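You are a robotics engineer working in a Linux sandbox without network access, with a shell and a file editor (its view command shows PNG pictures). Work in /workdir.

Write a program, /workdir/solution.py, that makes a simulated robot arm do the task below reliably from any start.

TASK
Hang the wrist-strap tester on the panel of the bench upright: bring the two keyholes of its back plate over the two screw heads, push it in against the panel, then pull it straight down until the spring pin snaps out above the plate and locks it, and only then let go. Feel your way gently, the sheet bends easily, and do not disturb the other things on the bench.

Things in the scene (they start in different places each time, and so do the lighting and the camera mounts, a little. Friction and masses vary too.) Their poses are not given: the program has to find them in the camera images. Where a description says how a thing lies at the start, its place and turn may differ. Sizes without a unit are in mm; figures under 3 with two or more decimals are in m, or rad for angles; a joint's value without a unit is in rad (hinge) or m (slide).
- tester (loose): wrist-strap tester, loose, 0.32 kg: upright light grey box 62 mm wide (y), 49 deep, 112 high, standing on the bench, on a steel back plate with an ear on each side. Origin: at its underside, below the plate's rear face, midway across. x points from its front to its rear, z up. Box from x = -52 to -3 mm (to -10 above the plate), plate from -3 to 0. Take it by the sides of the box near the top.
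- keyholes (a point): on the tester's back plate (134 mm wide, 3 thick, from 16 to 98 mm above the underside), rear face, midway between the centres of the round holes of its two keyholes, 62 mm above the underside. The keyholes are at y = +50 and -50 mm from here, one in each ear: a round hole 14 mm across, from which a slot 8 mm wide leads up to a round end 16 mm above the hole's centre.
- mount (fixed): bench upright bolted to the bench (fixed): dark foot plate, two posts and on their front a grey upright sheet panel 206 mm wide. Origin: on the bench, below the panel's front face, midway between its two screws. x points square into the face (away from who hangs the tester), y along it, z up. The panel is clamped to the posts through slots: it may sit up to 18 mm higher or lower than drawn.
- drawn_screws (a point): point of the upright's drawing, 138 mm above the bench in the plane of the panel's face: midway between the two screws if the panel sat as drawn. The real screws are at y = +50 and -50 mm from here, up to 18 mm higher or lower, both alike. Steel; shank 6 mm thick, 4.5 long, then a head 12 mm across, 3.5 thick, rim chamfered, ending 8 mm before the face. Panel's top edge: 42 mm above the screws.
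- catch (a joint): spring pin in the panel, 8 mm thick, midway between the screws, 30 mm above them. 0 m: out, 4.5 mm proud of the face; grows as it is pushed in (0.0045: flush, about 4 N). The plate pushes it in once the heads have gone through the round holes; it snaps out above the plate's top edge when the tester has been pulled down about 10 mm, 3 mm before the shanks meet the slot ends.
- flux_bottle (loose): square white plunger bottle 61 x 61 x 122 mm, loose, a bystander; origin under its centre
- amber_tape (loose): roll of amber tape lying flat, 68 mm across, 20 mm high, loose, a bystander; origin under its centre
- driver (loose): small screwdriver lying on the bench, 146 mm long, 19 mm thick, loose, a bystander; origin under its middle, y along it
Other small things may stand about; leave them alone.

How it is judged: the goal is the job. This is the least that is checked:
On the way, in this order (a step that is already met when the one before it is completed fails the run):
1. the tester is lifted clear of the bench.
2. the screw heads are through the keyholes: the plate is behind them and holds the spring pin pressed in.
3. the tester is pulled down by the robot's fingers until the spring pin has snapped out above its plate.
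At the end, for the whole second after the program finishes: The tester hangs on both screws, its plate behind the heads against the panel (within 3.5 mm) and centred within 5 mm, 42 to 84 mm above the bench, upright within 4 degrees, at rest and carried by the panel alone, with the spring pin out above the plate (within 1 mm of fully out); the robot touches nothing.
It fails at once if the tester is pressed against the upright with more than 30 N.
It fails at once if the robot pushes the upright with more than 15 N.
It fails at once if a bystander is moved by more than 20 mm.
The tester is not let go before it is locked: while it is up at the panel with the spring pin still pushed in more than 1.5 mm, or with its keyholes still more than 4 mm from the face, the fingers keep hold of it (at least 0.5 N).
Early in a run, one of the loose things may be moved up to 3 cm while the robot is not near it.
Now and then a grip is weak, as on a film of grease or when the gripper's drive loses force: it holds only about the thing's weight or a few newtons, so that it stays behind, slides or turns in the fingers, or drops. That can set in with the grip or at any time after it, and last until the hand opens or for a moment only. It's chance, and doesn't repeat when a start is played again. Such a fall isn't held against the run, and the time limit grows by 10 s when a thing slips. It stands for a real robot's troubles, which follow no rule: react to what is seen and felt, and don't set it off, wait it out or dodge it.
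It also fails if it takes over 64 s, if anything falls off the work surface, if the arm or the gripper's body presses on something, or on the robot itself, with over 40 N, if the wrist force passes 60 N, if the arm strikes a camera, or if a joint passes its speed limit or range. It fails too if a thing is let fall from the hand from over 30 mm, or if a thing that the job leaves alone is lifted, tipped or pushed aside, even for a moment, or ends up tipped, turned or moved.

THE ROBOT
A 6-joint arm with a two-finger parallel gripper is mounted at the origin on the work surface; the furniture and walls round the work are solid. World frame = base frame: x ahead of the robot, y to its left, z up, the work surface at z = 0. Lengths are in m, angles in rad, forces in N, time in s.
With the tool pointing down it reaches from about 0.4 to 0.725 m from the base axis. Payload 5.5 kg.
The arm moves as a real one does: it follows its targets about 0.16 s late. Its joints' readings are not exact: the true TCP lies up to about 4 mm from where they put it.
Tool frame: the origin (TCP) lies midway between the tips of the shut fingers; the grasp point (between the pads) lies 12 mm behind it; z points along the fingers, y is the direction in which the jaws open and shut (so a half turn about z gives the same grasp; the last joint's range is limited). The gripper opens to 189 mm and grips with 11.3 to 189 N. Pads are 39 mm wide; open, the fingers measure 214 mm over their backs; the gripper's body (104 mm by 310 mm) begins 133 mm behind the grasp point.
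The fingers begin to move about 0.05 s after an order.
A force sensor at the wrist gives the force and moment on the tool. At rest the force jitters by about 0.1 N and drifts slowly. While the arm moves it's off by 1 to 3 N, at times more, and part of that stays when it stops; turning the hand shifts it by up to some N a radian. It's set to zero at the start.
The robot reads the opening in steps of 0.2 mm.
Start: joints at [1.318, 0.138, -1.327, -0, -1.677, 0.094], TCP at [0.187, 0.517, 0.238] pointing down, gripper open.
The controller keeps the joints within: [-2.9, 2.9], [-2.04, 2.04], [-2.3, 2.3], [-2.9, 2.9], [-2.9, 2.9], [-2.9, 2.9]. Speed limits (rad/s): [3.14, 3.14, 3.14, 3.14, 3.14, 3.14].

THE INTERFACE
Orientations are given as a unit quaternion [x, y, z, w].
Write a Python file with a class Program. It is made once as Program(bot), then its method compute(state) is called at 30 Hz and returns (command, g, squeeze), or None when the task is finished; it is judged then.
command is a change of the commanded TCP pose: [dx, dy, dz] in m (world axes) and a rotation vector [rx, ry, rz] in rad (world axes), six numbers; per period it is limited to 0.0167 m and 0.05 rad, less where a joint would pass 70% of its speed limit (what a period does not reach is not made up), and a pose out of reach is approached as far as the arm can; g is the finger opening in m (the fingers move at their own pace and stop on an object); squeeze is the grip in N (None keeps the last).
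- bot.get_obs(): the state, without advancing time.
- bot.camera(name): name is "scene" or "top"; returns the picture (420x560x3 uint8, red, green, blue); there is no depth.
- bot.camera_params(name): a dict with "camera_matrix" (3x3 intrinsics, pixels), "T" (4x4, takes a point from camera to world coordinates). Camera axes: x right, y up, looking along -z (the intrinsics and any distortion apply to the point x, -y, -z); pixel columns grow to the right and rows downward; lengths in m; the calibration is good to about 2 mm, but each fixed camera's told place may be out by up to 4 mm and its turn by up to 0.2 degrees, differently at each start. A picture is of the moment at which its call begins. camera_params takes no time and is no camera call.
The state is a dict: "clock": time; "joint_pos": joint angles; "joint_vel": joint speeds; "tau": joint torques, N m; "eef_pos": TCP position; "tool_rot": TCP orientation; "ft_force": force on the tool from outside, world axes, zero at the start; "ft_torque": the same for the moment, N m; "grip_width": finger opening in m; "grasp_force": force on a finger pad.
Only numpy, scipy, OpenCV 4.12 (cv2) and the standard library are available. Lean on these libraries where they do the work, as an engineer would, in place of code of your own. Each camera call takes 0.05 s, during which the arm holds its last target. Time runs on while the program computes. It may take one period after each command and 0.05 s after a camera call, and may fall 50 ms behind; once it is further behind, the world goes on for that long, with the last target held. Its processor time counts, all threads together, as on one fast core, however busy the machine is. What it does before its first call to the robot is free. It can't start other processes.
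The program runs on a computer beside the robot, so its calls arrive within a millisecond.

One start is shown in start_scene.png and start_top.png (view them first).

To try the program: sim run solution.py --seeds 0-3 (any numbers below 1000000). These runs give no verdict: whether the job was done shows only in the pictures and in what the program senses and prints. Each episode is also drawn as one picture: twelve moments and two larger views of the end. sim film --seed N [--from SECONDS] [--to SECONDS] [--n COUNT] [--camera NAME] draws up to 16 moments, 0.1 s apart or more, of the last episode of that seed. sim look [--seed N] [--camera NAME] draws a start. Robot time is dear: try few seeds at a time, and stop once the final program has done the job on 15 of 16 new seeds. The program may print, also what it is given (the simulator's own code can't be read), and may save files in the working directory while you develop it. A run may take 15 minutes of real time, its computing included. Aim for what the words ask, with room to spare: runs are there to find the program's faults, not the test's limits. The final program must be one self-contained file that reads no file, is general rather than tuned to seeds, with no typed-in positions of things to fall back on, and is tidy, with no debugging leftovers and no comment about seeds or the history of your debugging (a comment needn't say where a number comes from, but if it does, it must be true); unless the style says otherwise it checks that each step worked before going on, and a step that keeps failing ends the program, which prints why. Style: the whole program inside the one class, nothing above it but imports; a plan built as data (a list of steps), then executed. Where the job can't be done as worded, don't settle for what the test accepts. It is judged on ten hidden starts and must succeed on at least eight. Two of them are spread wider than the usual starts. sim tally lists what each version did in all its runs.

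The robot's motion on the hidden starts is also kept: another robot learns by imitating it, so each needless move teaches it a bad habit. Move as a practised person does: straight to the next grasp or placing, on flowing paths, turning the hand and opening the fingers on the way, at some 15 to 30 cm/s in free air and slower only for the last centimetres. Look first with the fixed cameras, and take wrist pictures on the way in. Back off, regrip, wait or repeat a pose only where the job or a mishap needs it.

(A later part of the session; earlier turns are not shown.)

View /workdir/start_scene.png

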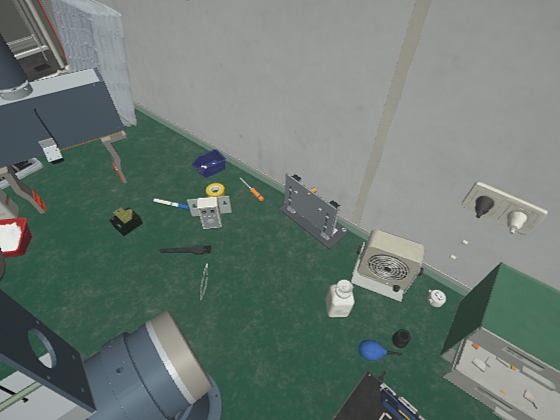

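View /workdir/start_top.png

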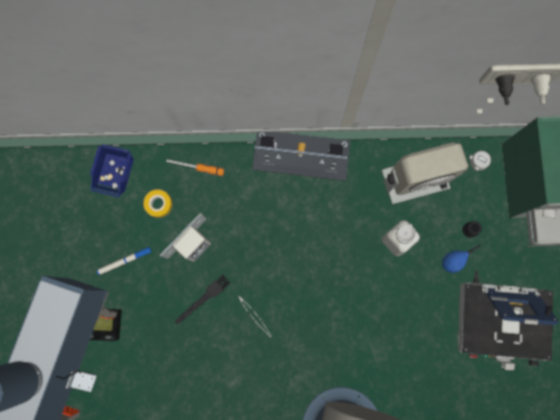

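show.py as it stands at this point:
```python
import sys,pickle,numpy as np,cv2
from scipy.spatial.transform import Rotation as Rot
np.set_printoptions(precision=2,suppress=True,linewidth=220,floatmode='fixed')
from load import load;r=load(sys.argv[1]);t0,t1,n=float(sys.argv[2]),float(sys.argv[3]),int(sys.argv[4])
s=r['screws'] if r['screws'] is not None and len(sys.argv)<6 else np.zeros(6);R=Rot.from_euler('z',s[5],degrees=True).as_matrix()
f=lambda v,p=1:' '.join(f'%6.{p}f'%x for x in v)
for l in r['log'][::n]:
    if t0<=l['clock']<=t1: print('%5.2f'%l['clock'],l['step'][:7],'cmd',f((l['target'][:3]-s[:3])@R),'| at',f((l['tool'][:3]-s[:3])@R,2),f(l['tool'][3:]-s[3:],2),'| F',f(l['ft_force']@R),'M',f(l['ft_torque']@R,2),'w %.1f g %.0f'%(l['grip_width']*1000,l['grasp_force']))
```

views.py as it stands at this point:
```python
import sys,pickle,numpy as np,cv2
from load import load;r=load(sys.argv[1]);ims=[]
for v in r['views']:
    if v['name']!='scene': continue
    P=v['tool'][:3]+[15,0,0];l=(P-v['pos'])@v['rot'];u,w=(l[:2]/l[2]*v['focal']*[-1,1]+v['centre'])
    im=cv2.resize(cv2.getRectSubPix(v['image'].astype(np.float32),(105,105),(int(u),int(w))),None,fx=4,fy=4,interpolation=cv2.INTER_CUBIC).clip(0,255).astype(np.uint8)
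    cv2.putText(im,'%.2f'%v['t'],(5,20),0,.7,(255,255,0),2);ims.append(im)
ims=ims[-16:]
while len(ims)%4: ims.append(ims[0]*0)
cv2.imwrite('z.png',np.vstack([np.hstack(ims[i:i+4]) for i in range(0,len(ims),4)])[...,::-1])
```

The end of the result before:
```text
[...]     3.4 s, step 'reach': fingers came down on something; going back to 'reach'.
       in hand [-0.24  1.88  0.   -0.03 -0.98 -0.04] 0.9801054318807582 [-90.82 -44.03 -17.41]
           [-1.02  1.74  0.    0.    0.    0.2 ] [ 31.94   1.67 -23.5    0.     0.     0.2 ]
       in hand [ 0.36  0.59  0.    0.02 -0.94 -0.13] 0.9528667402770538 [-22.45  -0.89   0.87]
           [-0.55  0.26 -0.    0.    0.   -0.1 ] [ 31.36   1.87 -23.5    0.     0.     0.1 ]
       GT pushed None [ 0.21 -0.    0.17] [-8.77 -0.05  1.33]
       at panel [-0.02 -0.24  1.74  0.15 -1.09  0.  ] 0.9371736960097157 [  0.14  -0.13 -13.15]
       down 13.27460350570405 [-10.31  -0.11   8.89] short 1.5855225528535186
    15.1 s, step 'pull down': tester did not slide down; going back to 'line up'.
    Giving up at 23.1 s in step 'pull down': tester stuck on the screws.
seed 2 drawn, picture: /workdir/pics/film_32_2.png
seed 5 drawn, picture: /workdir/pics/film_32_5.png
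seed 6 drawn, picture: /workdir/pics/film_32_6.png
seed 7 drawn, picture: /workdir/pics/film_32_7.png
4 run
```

```bash
cd /workdir; grep -A12 'seed 7: ' log.txt | grep 'find\|track'; python3 show.py 7 2.3 4.2 2|cut -c1-150; echo; python3 show.py 2 2.8 4.2 1|cut -c1-150; echo; python3 show.py 6 7 12 3|cut -c1-150; python3 views.py 6
```

View /workdir/pics/film_32_6.png

```text
       find [428.35 -12.67  62.     0.     0.    15.07] 0.9955979140205521
       find [428.57 -12.35  62.     0.     0.    15.26] 0.9864272337816619
       track [-0.01  0.03  0.    0.    0.   -0.  ] 0.9945371070256217 225.91306778268682
       track [ 0.   -0.02  0.    0.    0.   -0.06] 0.9948784289633287 156.9468231504487
       find [413.46 -20.49  62.     0.     0.    15.04] 0.9947034334655999
       track [-0.02  0.02  0.    0.    0.    0.02] 0.9948961339763757 213.07429180339292
       track [-0.02 -0.07  0.    0.    0.   -0.09] 0.9947752191299021 156.0655801553152
 2.30 reach cmd -186.4  -49.0  111.3 | at -187.67  -2.67 113.57  -0.02  -0.36  28.19 | F    0.4   -1.4   -0.4 M  -0.14  -0.03  -0.01 w 112.0 g 0
 2.37 reach cmd -185.6  -61.9  106.9 | at -185.88 -20.26 113.45  -0.03  -0.36  26.84 | F    0.4   -1.3    0.3 M  -0.14  -0.01  -0.01 w 112.0 g 0
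 2.43 reach cmd -185.0  -72.7   99.4 | at -184.94 -36.41 112.46  -0.03  -0.31  25.64 | F    0.8   -1.0    1.6 M  -0.13  -0.09  -0.01 w 112.0 g 0
 2.50 reach cmd -184.7  -81.3   89.5 | at -185.68 -51.14 109.49  -0.01  -0.10  24.58 | F    0.2   -2.0    1.4 M  -0.22   0.15  -0.01 w 112.0 g 0
 2.57 reach cmd -184.5  -87.6   77.6 | at -185.27 -63.42 104.03  -0.01  -0.07  23.68 | F   -0.3   -2.6    2.4 M  -0.18   0.01  -0.01 w 112.0 g 0
 2.68 reach cmd -184.3  -92.8   54.5 | at -184.52 -79.29  89.51  -0.01  -0.07  22.52 | F    0.4   -2.8   -1.0 M  -0.28   0.00  -0.02 w 112.0 g 0
 2.75 reach cmd -184.3  -92.9   40.6 | at -184.24 -84.95  79.72  -0.01  -0.08  22.12 | F    1.0   -2.1    3.0 M  -0.13   0.02  -0.01 w 112.0 g 0
 2.82 reach cmd -184.3  -92.9   26.5 | at -183.94 -89.01  66.28  -0.01  -0.09  21.83 | F    0.7   -2.3   -0.2 M  -0.17  -0.01  -0.02 w 112.0 g 0
 2.88 reach cmd -184.3  -92.9   13.0 | at -183.92 -91.23  52.11  -0.01  -0.07  21.67 | F    0.1   -1.7   -0.3 M  -0.10   0.01  -0.01 w 112.0 g 0
 2.95 reach cmd -184.3  -92.9    1.0 | at -183.91 -92.27  38.10  -0.01  -0.08  21.60 | F    0.1   -1.6   -0.1 M  -0.06  -0.01  -0.01 w 112.0 g 0
 3.07 reach cmd -184.3  -92.9  -14.5 | at -183.67 -92.83  16.58  -0.03  -0.21  21.56 | F    0.4   -1.1   -2.7 M  -0.01   0.04  -0.01 w 112.0 g 0
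 3.13 reach cmd -184.3  -92.9  -20.1 | at -183.46 -92.89   6.86  -0.05  -0.29  21.56 | F    0.5   -1.3    0.0 M  -0.01   0.03  -0.01 w 112.0 g 0
 3.20 reach cmd -184.3  -92.9  -25.5 | at -183.33 -92.89  -3.11  -0.05  -0.31  21.56 | F    0.3   -1.4   -1.0 M  -0.02   0.02  -0.00 w 112.0 g 0
 3.27 reach cmd -184.3  -92.9  -30.5 | at -183.45 -92.92 -11.50  -0.05  -0.28  21.57 | F    0.4   -1.2   -0.6 M  -0.02   0.03  -0.00 w 112.0 g 0
 3.33 reach cmd -184.3  -92.9  -34.7 | at -183.61 -92.95 -18.59  -0.04  -0.23  21.57 | F    0.2   -0.9   -0.7 M  -0.02   0.02  -0.01 w 112.0 g 0
 3.40 reach cmd -184.3  -92.9  -37.9 | at -183.76 -92.98 -24.68  -0.03  -0.18  21.57 | F   -0.2   -1.1    0.0 M  -0.02   0.01  -0.00 w 112.0 g 0
 3.47 reach cmd -183.6  -92.9  -23.1 | at -183.38 -92.96 -29.34  -0.04  -0.20  21.58 | F   -1.7    0.3   54.4 M   0.90  -1.18   0.07 w 112.0 g 29
 3.53 reach cmd -183.4  -93.0  -15.2 | at -180.22 -92.30 -29.89  -0.10  -0.58  21.58 | F    6.6    6.8   51.6 M   2.77  -1.84   0.10 w 112.0 g 25
 3.60 reach cmd -183.4  -93.0   -8.1 | at -181.95 -92.66 -29.11  -0.07  -0.37  21.58 | F    2.0   -0.2   11.9 M  -0.06  -0.60  -0.04 w 112.0 g 6
 3.67 reach cmd -183.4  -93.0    2.0 | at -186.24 -93.45 -25.99   0.04   0.16  21.58 | F   -2.0   -0.9   -3.0 M  -0.01   0.25   0.00 w 112.0 g 0
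 3.73 reach cmd -183.4  -93.0   14.3 | at -187.09 -93.61 -19.03   0.06   0.28  21.58 | F   -0.7   -1.0   -2.7 M  -0.01   0.07  -0.01 w 112.0 g 0
 3.80 reach cmd -183.4  -93.0   28.0 | at -186.34 -93.47  -8.82   0.04   0.20  21.58 | F    0.1   -0.7   -1.3 M  -0.01   0.01  -0.01 w 112.0 g 0
 3.87 reach cmd -183.4  -93.0   42.2 | at -185.52 -93.31   2.93   0.03   0.11  21.58 | F   -0.1   -0.7   -0.6 M   0.00  -0.02  -0.01 w 112.0 g 0
 3.93 reach cmd -183.4  -93.0   55.9 | at -185.14 -93.24  15.55   0.02   0.08  21.58 | F    0.1   -1.8   -0.2 M  -0.01  -0.01  -0.01 w 112.0 g 0
 4.00 reach cmd -183.4  -93.0   68.2 | at -184.91 -93.19  28.92   0.02   0.06  21.58 | F    0.7   -1.0   -0.1 M  -0.01  -0.00  -0.01 w 112.0 g 0
 4.07 reach cmd -183.4  -93.0   78.3 | at -184.72 -93.16  42.38   0.02   0.05  21.58 | F    0.3   -0.3   -0.4 M  -0.00  -0.00  -0.00 w 112.0 g 0
 4.13 reach cmd -183.4  -93.0   85.3 | at -184.55 -93.13  55.15   0.01   0.03  21.58 | F   -0.5   -1.7    0.8 M  -0.01   0.00  -0.01 w 112.0 g 0
 4.20 reach cmd -183.4  -93.0   89.0 | at -184.38 -93.10  66.56   0.00  -0.03  21.58 | F    0.1   -1.6    1.7 M  -0.02   0.00  -0.01 w 112.0 g 0

 2.81 grip cmd -146.0  120.0  -52.4 | at -146.14 120.48 -51.37   0.03  -0.02 -11.58 | F   -0.7   -0.6    0.1 M   0.00   0.00  -0.01 w 112.0 g 0
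 2.84 grip cmd -146.0  120.0  -52.4 | at -146.13 120.49 -51.54   0.03  -0.02 -11.58 | F   -0.5   -0.4   -0.2 M  -0.00   0.00  -0.02 w 110.8 g 0
 2.88 grip cmd -146.0  120.0  -52.4 | at -146.11 120.50 -51.64   0.03  -0.02 -11.58 | F   -0.7   -0.3   -0.1 M  -0.01  -0.00  -0.02 w 105.6 g 0
 2.91 grip cmd -146.0  120.0  -52.4 | at -146.11 120.50 -51.72   0.03  -0.02 -11.58 | F   -0.8   -0.3   -0.1 M  -0.00   0.00  -0.02 w 97.8 g 0
 2.94 grip cmd -146.0  120.0  -52.4 | at -146.10 120.50 -51.78   0.03  -0.02 -11.58 | F   -0.8   -0.3   -0.1 M  -0.01  -0.00  -0.02 w 88.9 g 0
 2.98 grip cmd -146.0  120.0  -52.4 | at -146.10 120.50 -51.82   0.03  -0.02 -11.58 | F   -0.7   -0.4    0.3 M  -0.00   0.00  -0.02 w 80.2 g 0
 3.01 grip cmd -146.0  120.0  -52.4 | at -146.10 120.51 -51.85   0.03  -0.02 -11.58 | F   -0.7   -0.6    0.0 M   0.01   0.00  -0.01 w 74.3 g 0
 3.04 grip cmd -146.0  120.0  -52.4 | at -146.11 120.47 -51.89   0.03  -0.02 -11.59 | F    0.3    1.2   -0.7 M   0.21  -0.13   0.01 w 69.7 g 0
 3.08 grip cmd -146.0  120.0  -52.4 | at -146.13 120.44 -51.90   0.03  -0.02 -11.59 | F    0.1   -0.8    0.1 M  -0.18  -0.07  -0.03 w 66.1 g 1
 3.11 grip cmd -146.0  120.0  -52.4 | at -146.13 120.41 -51.90   0.03  -0.02 -11.59 | F   -0.2   -3.9    0.6 M  -0.54  -0.02  -0.02 w 62.4 g 0
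 3.14 carry cmd -146.0  120.0  -52.0 | at -146.06 120.50 -51.91   0.04  -0.02 -11.59 | F   -0.7   -0.9   -1.7 M   0.06   0.08  -0.01 w 61.7 g 70
 3.17 carry cmd -146.0  120.0  -50.9 | at -146.07 120.51 -51.91   0.04  -0.02 -11.59 | F   -0.8    0.2   -1.6 M   0.08   0.06  -0.01 w 61.7 g 70
 3.21 carry cmd -146.0  120.0  -49.2 | at -146.07 120.50 -51.91   0.04  -0.02 -11.59 | F   -0.8   -0.6   -1.8 M   0.05   0.04  -0.00 w 61.7 g 70
 3.24 carry cmd -146.0  120.0  -46.8 | at -146.08 120.50 -51.91   0.04  -0.02 -11.59 | F   -0.8   -0.6   -1.6 M   0.05   0.04  -0.00 w 61.7 g 70
 3.27 carry cmd -146.0  120.0  -44.0 | at -146.07 120.50 -51.91   0.04  -0.02 -11.59 | F   -0.9   -0.5   -1.7 M   0.05   0.03   0.00 w 61.7 g 70
 3.31 carry cmd -146.0  120.0  -40.7 | at -146.07 120.50 -51.91   0.04  -0.02 -11.59 | F   -0.8   -0.8    0.5 M  -0.09   0.12  -0.01 w 61.9 g 30
 3.34 carry cmd -146.0  120.0  -37.1 | at -146.27 120.35 -51.89   0.01  -0.00 -11.59 | F    2.0    1.1    0.8 M   0.41  -0.48   0.01 w 61.9 g 12
 3.38 carry cmd -146.0  120.0  -33.3 | at -147.30 119.56 -51.89  -0.11   0.10 -11.59 | F    0.5    0.1   -2.3 M   0.19  -0.31  -0.00 w 62.1 g 10
 3.41 carry cmd -146.0  120.0  -29.5 | at -148.58 118.57 -51.19  -0.27   0.24 -11.59 | F   -1.6   -0.6   -3.3 M   0.12   0.06  -0.01 w 62.1 g 9
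 3.44 carry cmd -146.0  120.0  -25.8 | at -149.33 117.99 -49.36  -0.37   0.33 -11.59 | F   -1.7   -0.6   -3.6 M   0.18   0.05  -0.01 w 62.1 g 9
 3.48 carry cmd -146.0  120.0  -22.4 | at -149.46 117.89 -46.45  -0.40   0.35 -11.59 | F   -1.8   -0.5   -2.9 M   0.20   0.02  -0.00 w 62.1 g 9
 3.51 carry cmd -146.0  120.0  -19.3 | at -149.17 118.08 -42.81  -0.38   0.33 -11.59 | F   -1.3    0.4   -1.8 M   0.20   0.09  -0.01 w 62.1 g 9
 3.54 carry cmd -145.8  119.8  -16.6 | at -148.61 118.16 -38.75  -0.36   0.27 -11.58 | F   -0.0   -1.1   -1.2 M  -0.20   0.01  -0.02 w 61.9 g 9
 3.58 carry cmd -145.1  118.9  -14.6 | at -148.07 118.32 -34.59  -0.32   0.21 -11.58 | F   -0.4   -1.1   -0.3 M  -0.20   0.01  -0.01 w 61.9 g 9
 3.61 carry cmd -144.0  117.5  -13.2 | at -147.61 118.62 -30.52  -0.27   0.16 -11.58 | F   -1.1   -1.4   -0.1 M  -0.18   0.03  -0.02 w 61.9 g 9
 3.64 carry cmd -142.5  115.5  -12.5 | at -147.13 118.84 -26.69  -0.22   0.11 -11.59 | F   -2.0   -4.2    2.3 M   0.08   0.03   0.01 w 59.5 g 2
 3.67 carry cmd -142.5  115.5  -12.5 | at -146.49 118.89 -23.19  -0.17   0.07 -11.63 | F   -1.4   -0.3    1.5 M   0.13   0.01  -0.01 w 52.2 g 0
 3.71 carry cmd -142.5  115.5  -12.5 | at -145.71 118.56 -20.19  -0.12   0.03 -11.62 | F   -1.5    0.6    1.8 M   0.14   0.06  -0.02 w 48.6 g 0
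 3.74 carry cmd -142.5  115.5  -12.5 | at -144.84 117.94 -17.79  -0.09  -0.00 -11.51 | F   -0.5   -0.9    1.6 M   0.03  -0.03   0.00 w 48.6 g 0
 3.77 carry cmd -142.5  115.5  -12.5 | at -144.08 117.28 -16.02  -0.07  -0.02 -11.42 | F   -0.9   -0.5    1.7 M  -0.01  -0.05  -0.00 w 54.1 g 0
 3.81 carry cmd -142.5  115.5  -12.5 | at -143.50 116.72 -14.79  -0.05  -0.03 -11.36 | F   -0.6   -0.5    1.2 M  -0.03  -0.06  -0.00 w 61.7 g 0
 3.84 carry cmd -142.5  115.5  -12.5 | at -143.10 116.29 -13.97  -0.05  -0.04 -11.32 | F   -0.8   -0.6    1.1 M  -0.02  -0.04  -0.00 w 70.5 g 0
 3.88 carry cmd -142.5  115.5  -12.5 | at -142.83 115.98 -13.43  -0.04  -0.04 -11.28 | F   -0.7   -0.6    0.7 M  -0.01  -0.03  -0.00 w 80.1 g 0
 3.91 carry cmd -142.5  115.5  -12.1 | at -142.67 115.76 -13.07  -0.04  -0.04 -11.25 | F   -0.6   -0.7    0.5 M   0.00  -0.02   0.00 w 89.8 g 0
 3.94 carry cmd -142.5  115.5  -10.9 | at -142.56 115.61 -12.83  -0.04  -0.04 -11.23 | F   -0.3   -0.3    0.3 M   0.00  -0.02  -0.01 w 99.5 g 0
 3.98 carry cmd -142.5  115.5   -9.0 | at -142.50 115.51 -12.65  -0.04  -0.04 -11.21 | F   -0.7   -0.4    0.1 M   0.00  -0.01  -0.01 w 105.7 g 0
 4.01 carry cmd -142.5  115.5   -6.4 | at -142.46 115.45 -12.42  -0.04  -0.04 -11.20 | F   -0.2   -0.4   -0.6 M  -0.00  -0.01  -0.01 w 109.0 g 0
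 4.04 carry cmd -142.5  115.5   -3.1 | at -142.47 115.41 -11.97  -0.04  -0.04 -11.19 | F   -0.5   -0.6   -1.0 M   0.01  -0.01  -0.01 w 110.5 g 0
 4.08 carry cmd -142.5  115.5    0.7 | at -142.48 115.37 -11.15  -0.05  -0.04 -11.18 | F   -0.3   -0.6   -1.5 M   0.00  -0.01  -0.01 w 111.2 g 0
 4.11 carry cmd -142.5  115.5    5.2 | at -142.51 115.34  -9.85  -0.05  -0.03 -11.17 | F   -0.8   -0.3   -1.4 M   0.01   0.01  -0.00 w 111.7 g 0
 4.14 carry cmd -142.5  115.5   10.1 | at -142.52 115.32  -7.98  -0.06  -0.03 -11.16 | F   -1.2   -0.6   -1.6 M   0.02   0.00  -0.01 w 111.9 g 0
 4.17 carry cmd -142.5  115.5   15.4 | at -142.52 115.33  -5.51  -0.06  -0.03 -11.16 | F   -1.6   -0.4   -1.6 M   0.02   0.00  -0.01 w 111.9 g 0

 7.06 push in cmd  -43.6   -7.4   23.5 | at -44.71  -7.40  23.99  -0.02  -0.06  -0.29 | F    1.1   -1.5   -2.6 M  -0.03   0.02   0.06 w 61.9 g 39
 7.16 push in cmd  -42.8   -7.4   23.5 | at -43.99  -7.45  23.98  -0.02  -0.06  -0.30 | F    1.1   -1.6   -2.8 M  -0.04   0.01   0.06 w 61.9 g 39
 7.26 push in cmd  -42.1   -7.4   23.5 | at -43.22  -7.46  23.96  -0.02  -0.06  -0.30 | F    0.9   -1.7   -2.8 M  -0.04   0.01   0.06 w 61.9 g 39
 7.36 push in cmd  -41.3   -7.4   23.5 | at -42.42  -7.46  23.96  -0.02  -0.07  -0.30 | F    0.9   -1.5   -2.2 M  -0.05   0.01   0.07 w 61.9 g 39
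 7.46 push in cmd  -40.5   -7.4   23.5 | at -41.63  -7.44  23.96  -0.02  -0.07  -0.30 | F    1.2   -1.6   -2.8 M  -0.04   0.00   0.07 w 61.9 g 39
 7.56 push in cmd  -39.7   -7.4   23.5 | at -41.02  -7.50  23.97  -0.03  -0.05  -0.30 | F    0.9   -2.0   -3.0 M  -0.05   0.04   0.07 w 61.9 g 39
 7.66 push in cmd  -39.0   -7.4   23.5 | at -40.32  -7.52  23.95  -0.03  -0.04  -0.30 | F    1.0   -1.4   -2.5 M  -0.04   0.01   0.07 w 61.9 g 39
 7.76 push in cmd  -38.2   -7.4   23.5 | at -39.50  -7.50  23.96  -0.03  -0.05  -0.30 | F    1.4   -1.7   -2.7 M  -0.04   0.01   0.07 w 61.9 g 39
 7.86 push in cmd  -37.4   -7.4   23.5 | at -38.69  -7.49  23.96  -0.03  -0.05  -0.30 | F    1.2   -1.3   -2.8 M  -0.03   0.01   0.06 w 61.9 g 39
 7.96 push in cmd  -36.7   -7.4   23.5 | at -37.92  -7.47  23.91  -0.03  -0.05  -0.29 | F   -0.3   -1.6   -2.5 M  -0.05   0.45   0.06 w 61.9 g 39
 8.06 push in cmd  -36.1   -7.4   23.5 | at -37.41  -7.56  23.89  -0.04  -0.02  -0.29 | F   -0.8   -1.4   -2.5 M  -0.01   0.55   0.07 w 61.9 g 39
 8.16 push in cmd  -35.5   -7.4   23.5 | at -36.72  -7.55  23.89  -0.04  -0.02  -0.29 | F   -1.4   -1.5   -2.1 M  -0.07   0.66   0.06 w 61.9 g 39
 8.26 push in cmd  -35.0   -7.4   23.5 | at -36.06  -7.54  23.91  -0.04  -0.03  -0.29 | F   -1.1   -1.7   -2.4 M  -0.04   0.71   0.06 w 61.9 g 39
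 8.36 push in cmd  -34.4   -7.4   23.5 | at -35.44  -7.52  23.93  -0.03  -0.04  -0.29 | F   -1.7   -1.9   -2.2 M  -0.08   0.76   0.06 w 61.9 g 39
 8.46 push in cmd  -33.9   -7.4   23.5 | at -34.87  -7.52  23.93  -0.03  -0.04  -0.30 | F   -1.7   -1.9   -2.0 M  -0.11   0.83   0.05 w 61.9 g 39
 8.56 push in cmd  -33.5   -7.4   23.5 | at -34.31  -7.50  23.94  -0.03  -0.04  -0.30 | F   -1.8   -1.7   -1.9 M  -0.13   0.89   0.06 w 61.9 g 39
 8.66 push in cmd  -33.0   -7.4   23.5 | at -33.77  -7.50  23.95  -0.03  -0.05  -0.30 | F   -2.2   -1.9   -1.7 M  -0.12   0.92   0.06 w 61.9 g 39
 8.76 push in cmd  -32.5   -7.4   23.5 | at -33.25  -7.48  23.95  -0.03  -0.05  -0.30 | F   -2.1   -1.8   -1.8 M  -0.09   0.90   0.04 w 61.9 g 39
 8.86 push in cmd  -32.1   -7.4   23.5 | at -32.76  -7.46  23.95  -0.03  -0.06  -0.30 | F   -2.2   -1.7   -2.0 M  -0.06   0.90   0.05 w 61.9 g 39
 8.96 push in cmd  -31.6   -7.4   23.5 | at -32.26  -7.44  23.96  -0.02  -0.06  -0.30 | F   -2.0   -1.7   -1.9 M  -0.06   0.90   0.04 w 61.9 g 39
 9.06 push in cmd  -31.1   -7.4   23.5 | at -31.77  -7.43  23.96  -0.02  -0.06  -0.30 | F   -2.2   -1.8   -1.8 M  -0.05   0.90   0.04 w 61.9 g 39
 9.16 push in cmd  -30.7   -7.4   23.5 | at -31.27  -7.42  23.96  -0.02  -0.07  -0.30 | F   -2.0   -1.8   -2.0 M  -0.06   0.90   0.05 w 61.9 g 39
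 9.26 push in cmd  -30.2   -7.4   23.5 | at -30.99  -7.48  23.97  -0.03  -0.04  -0.29 | F   -2.2   -1.3   -2.3 M   0.07   0.88   0.06 w 61.9 g 39
 9.36 push in cmd  -29.7   -7.4   23.5 | at -30.50  -7.49  23.97  -0.03  -0.05  -0.30 | F   -1.8   -1.9   -2.1 M  -0.03   0.86   0.05 w 61.9 g 39
 9.46 push in cmd  -29.2   -7.4   23.5 | at -29.98  -7.49  23.97  -0.03  -0.05  -0.30 | F   -2.0   -1.9   -2.0 M  -0.04   0.84   0.05 w 61.9 g 39
 9.56 push in cmd  -30.9   -7.5   23.9 | at -29.56  -7.48  23.97  -0.03  -0.05  -0.30 | F   -1.2   -2.2   -2.3 M  -0.09   0.74   0.04 w 61.9 g 39
 9.66 push in cmd  -32.0   -7.5   23.8 | at -29.56  -7.48  23.97  -0.03  -0.05  -0.30 | F   -1.7   -2.0   -2.3 M  -0.09   0.83   0.04 w 61.9 g 39
 9.76 push in cmd  -32.8   -7.5   23.6 | at -29.44  -7.44  24.39  -0.01  -0.10  -0.30 | F   -0.3   -2.0   -4.5 M  -0.09   0.41  -0.01 w 61.7 g 69
 9.86 push in cmd  -32.9   -7.5   23.2 | at -29.19  -7.33  25.96   0.05  -0.25  -0.31 | F   -2.2   -1.1   -2.3 M   0.06   0.97   0.07 w 61.7 g 70
 9.96 push in cmd  -33.0   -7.4   22.7 | at -30.47  -7.83  25.59   0.03  -0.21  -0.38 | F   -1.7   -1.5   -2.5 M   0.02   0.68   0.07 w 61.7 g 70
10.06 push in cmd  -33.0   -7.3   22.5 | at -32.00  -8.07  24.63  -0.01  -0.10  -0.38 | F   -0.1   -4.2    0.4 M  -0.87   0.15   0.00 w 61.7 g 70
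10.16 push in cmd  -33.0   -7.6   23.0 | at -32.63  -8.10  24.33  -0.03  -0.08  -0.39 | F    2.0   -8.5    7.4 M  -2.34  -0.50  -0.09 w 61.7 g 70
10.26 push in cmd  -33.0   -8.1   23.7 | at -32.67  -8.07  24.36  -0.02  -0.10  -0.39 | F    3.1   -9.1    4.2 M  -2.46  -0.70  -0.11 w 61.7 g 70
10.36 push in cmd  -33.0   -8.6   23.8 | at -32.67  -8.06  24.47  -0.02  -0.10  -0.39 | F    0.9   -8.2    1.9 M  -2.29  -0.12  -0.10 w 61.7 g 70
10.46 push in cmd  -33.0   -8.9   23.8 | at -32.63  -8.01  24.62  -0.01  -0.12  -0.39 | F    0.8   -5.9    0.3 M  -1.54  -0.00  -0.04 w 61.7 g 70
10.56 push in cmd  -33.0   -8.9   23.6 | at -32.60  -7.97  24.75   0.00  -0.13  -0.39 | F    0.7   -4.2   -0.8 M  -0.91   0.03   0.01 w 61.7 g 70
10.66 push in cmd  -33.0   -8.9   23.5 | at -32.86  -8.09  24.57  -0.01  -0.11  -0.35 | F    1.7   -5.1    2.0 M  -1.16  -0.31  -0.02 w 61.7 g 70
10.76 push in cmd  -33.0   -8.9   23.8 | at -33.09  -8.18  24.40  -0.02  -0.10  -0.32 | F    2.3   -5.3    3.9 M  -1.18  -0.65  -0.03 w 61.7 g 70
10.86 push in cmd  -33.0   -8.9   24.1 | at -33.13  -8.20  24.40  -0.02  -0.10  -0.29 | F    2.6   -4.9    3.5 M  -1.18  -0.65  -0.03 w 61.7 g 70
10.96 push in cmd  -33.0   -9.0   24.4 | at -33.13  -8.21  24.41  -0.02  -0.10  -0.27 | F    2.3   -5.1    3.2 M  -1.23  -0.56  -0.04 w 61.7 g 70
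11.06 push in cmd  -33.0   -9.0   24.7 | at -33.13  -8.20  24.42  -0.02  -0.10  -0.26 | F    2.1   -5.0    2.8 M  -1.28  -0.48  -0.04 w 61.7 g 70
11.16 push in cmd  -33.0   -9.1   24.9 | at -33.13  -8.21  24.43  -0.02  -0.10  -0.25 | F    1.8   -5.5    2.3 M  -1.33  -0.41  -0.05 w 61.7 g 70
11.26 push in cmd  -33.0   -9.2   25.0 | at -33.13  -8.20  24.46  -0.02  -0.10  -0.24 | F    1.6   -5.5    1.3 M  -1.38  -0.33  -0.05 w 61.7 g 70
11.36 push in cmd  -33.0   -9.2   25.0 | at -33.12  -8.24  24.48  -0.01  -0.10  -0.24 | F    1.0   -4.1    0.7 M  -0.86  -0.05  -0.01 w 61.7 g 70
11.46 push in cmd  -33.0   -9.1   24.9 | at -33.07  -8.36  24.51  -0.01  -0.11  -0.23 | F    0.5   -1.1    0.1 M   0.15   0.07   0.07 w 61.7 g 70
11.56 push in cmd  -33.0   -8.9   24.8 | at -33.07  -8.40  24.51  -0.01  -0.10  -0.23 | F    1.7    0.3    0.0 M   0.55  -0.20   0.11 w 61.7 g 70
11.66 push in cmd  -33.0   -8.6   24.7 | at -33.25  -8.46  24.52  -0.01  -0.08  -0.23 | F    2.1    1.2    0.2 M   0.89  -0.33   0.14 w 61.7 g 70
11.76 push in cmd  -33.0   -8.3   24.7 | at -33.34  -8.49  24.52  -0.02  -0.07  -0.23 | F    1.9    2.1    0.6 M   1.06  -0.37   0.14 w 61.7 g 70
11.86 push in cmd  -33.0   -7.9   24.6 | at -33.40  -8.51  24.52  -0.02  -0.07  -0.23 | F    2.0    2.0    1.1 M   1.19  -0.41   0.15 w 61.7 g 70
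11.96 push in cmd  -33.0   -7.5   24.6 | at -33.46  -8.53  24.53  -0.02  -0.06  -0.23 | F    2.3    2.3    0.8 M   1.29  -0.44   0.15 w 61.7 g 70
```

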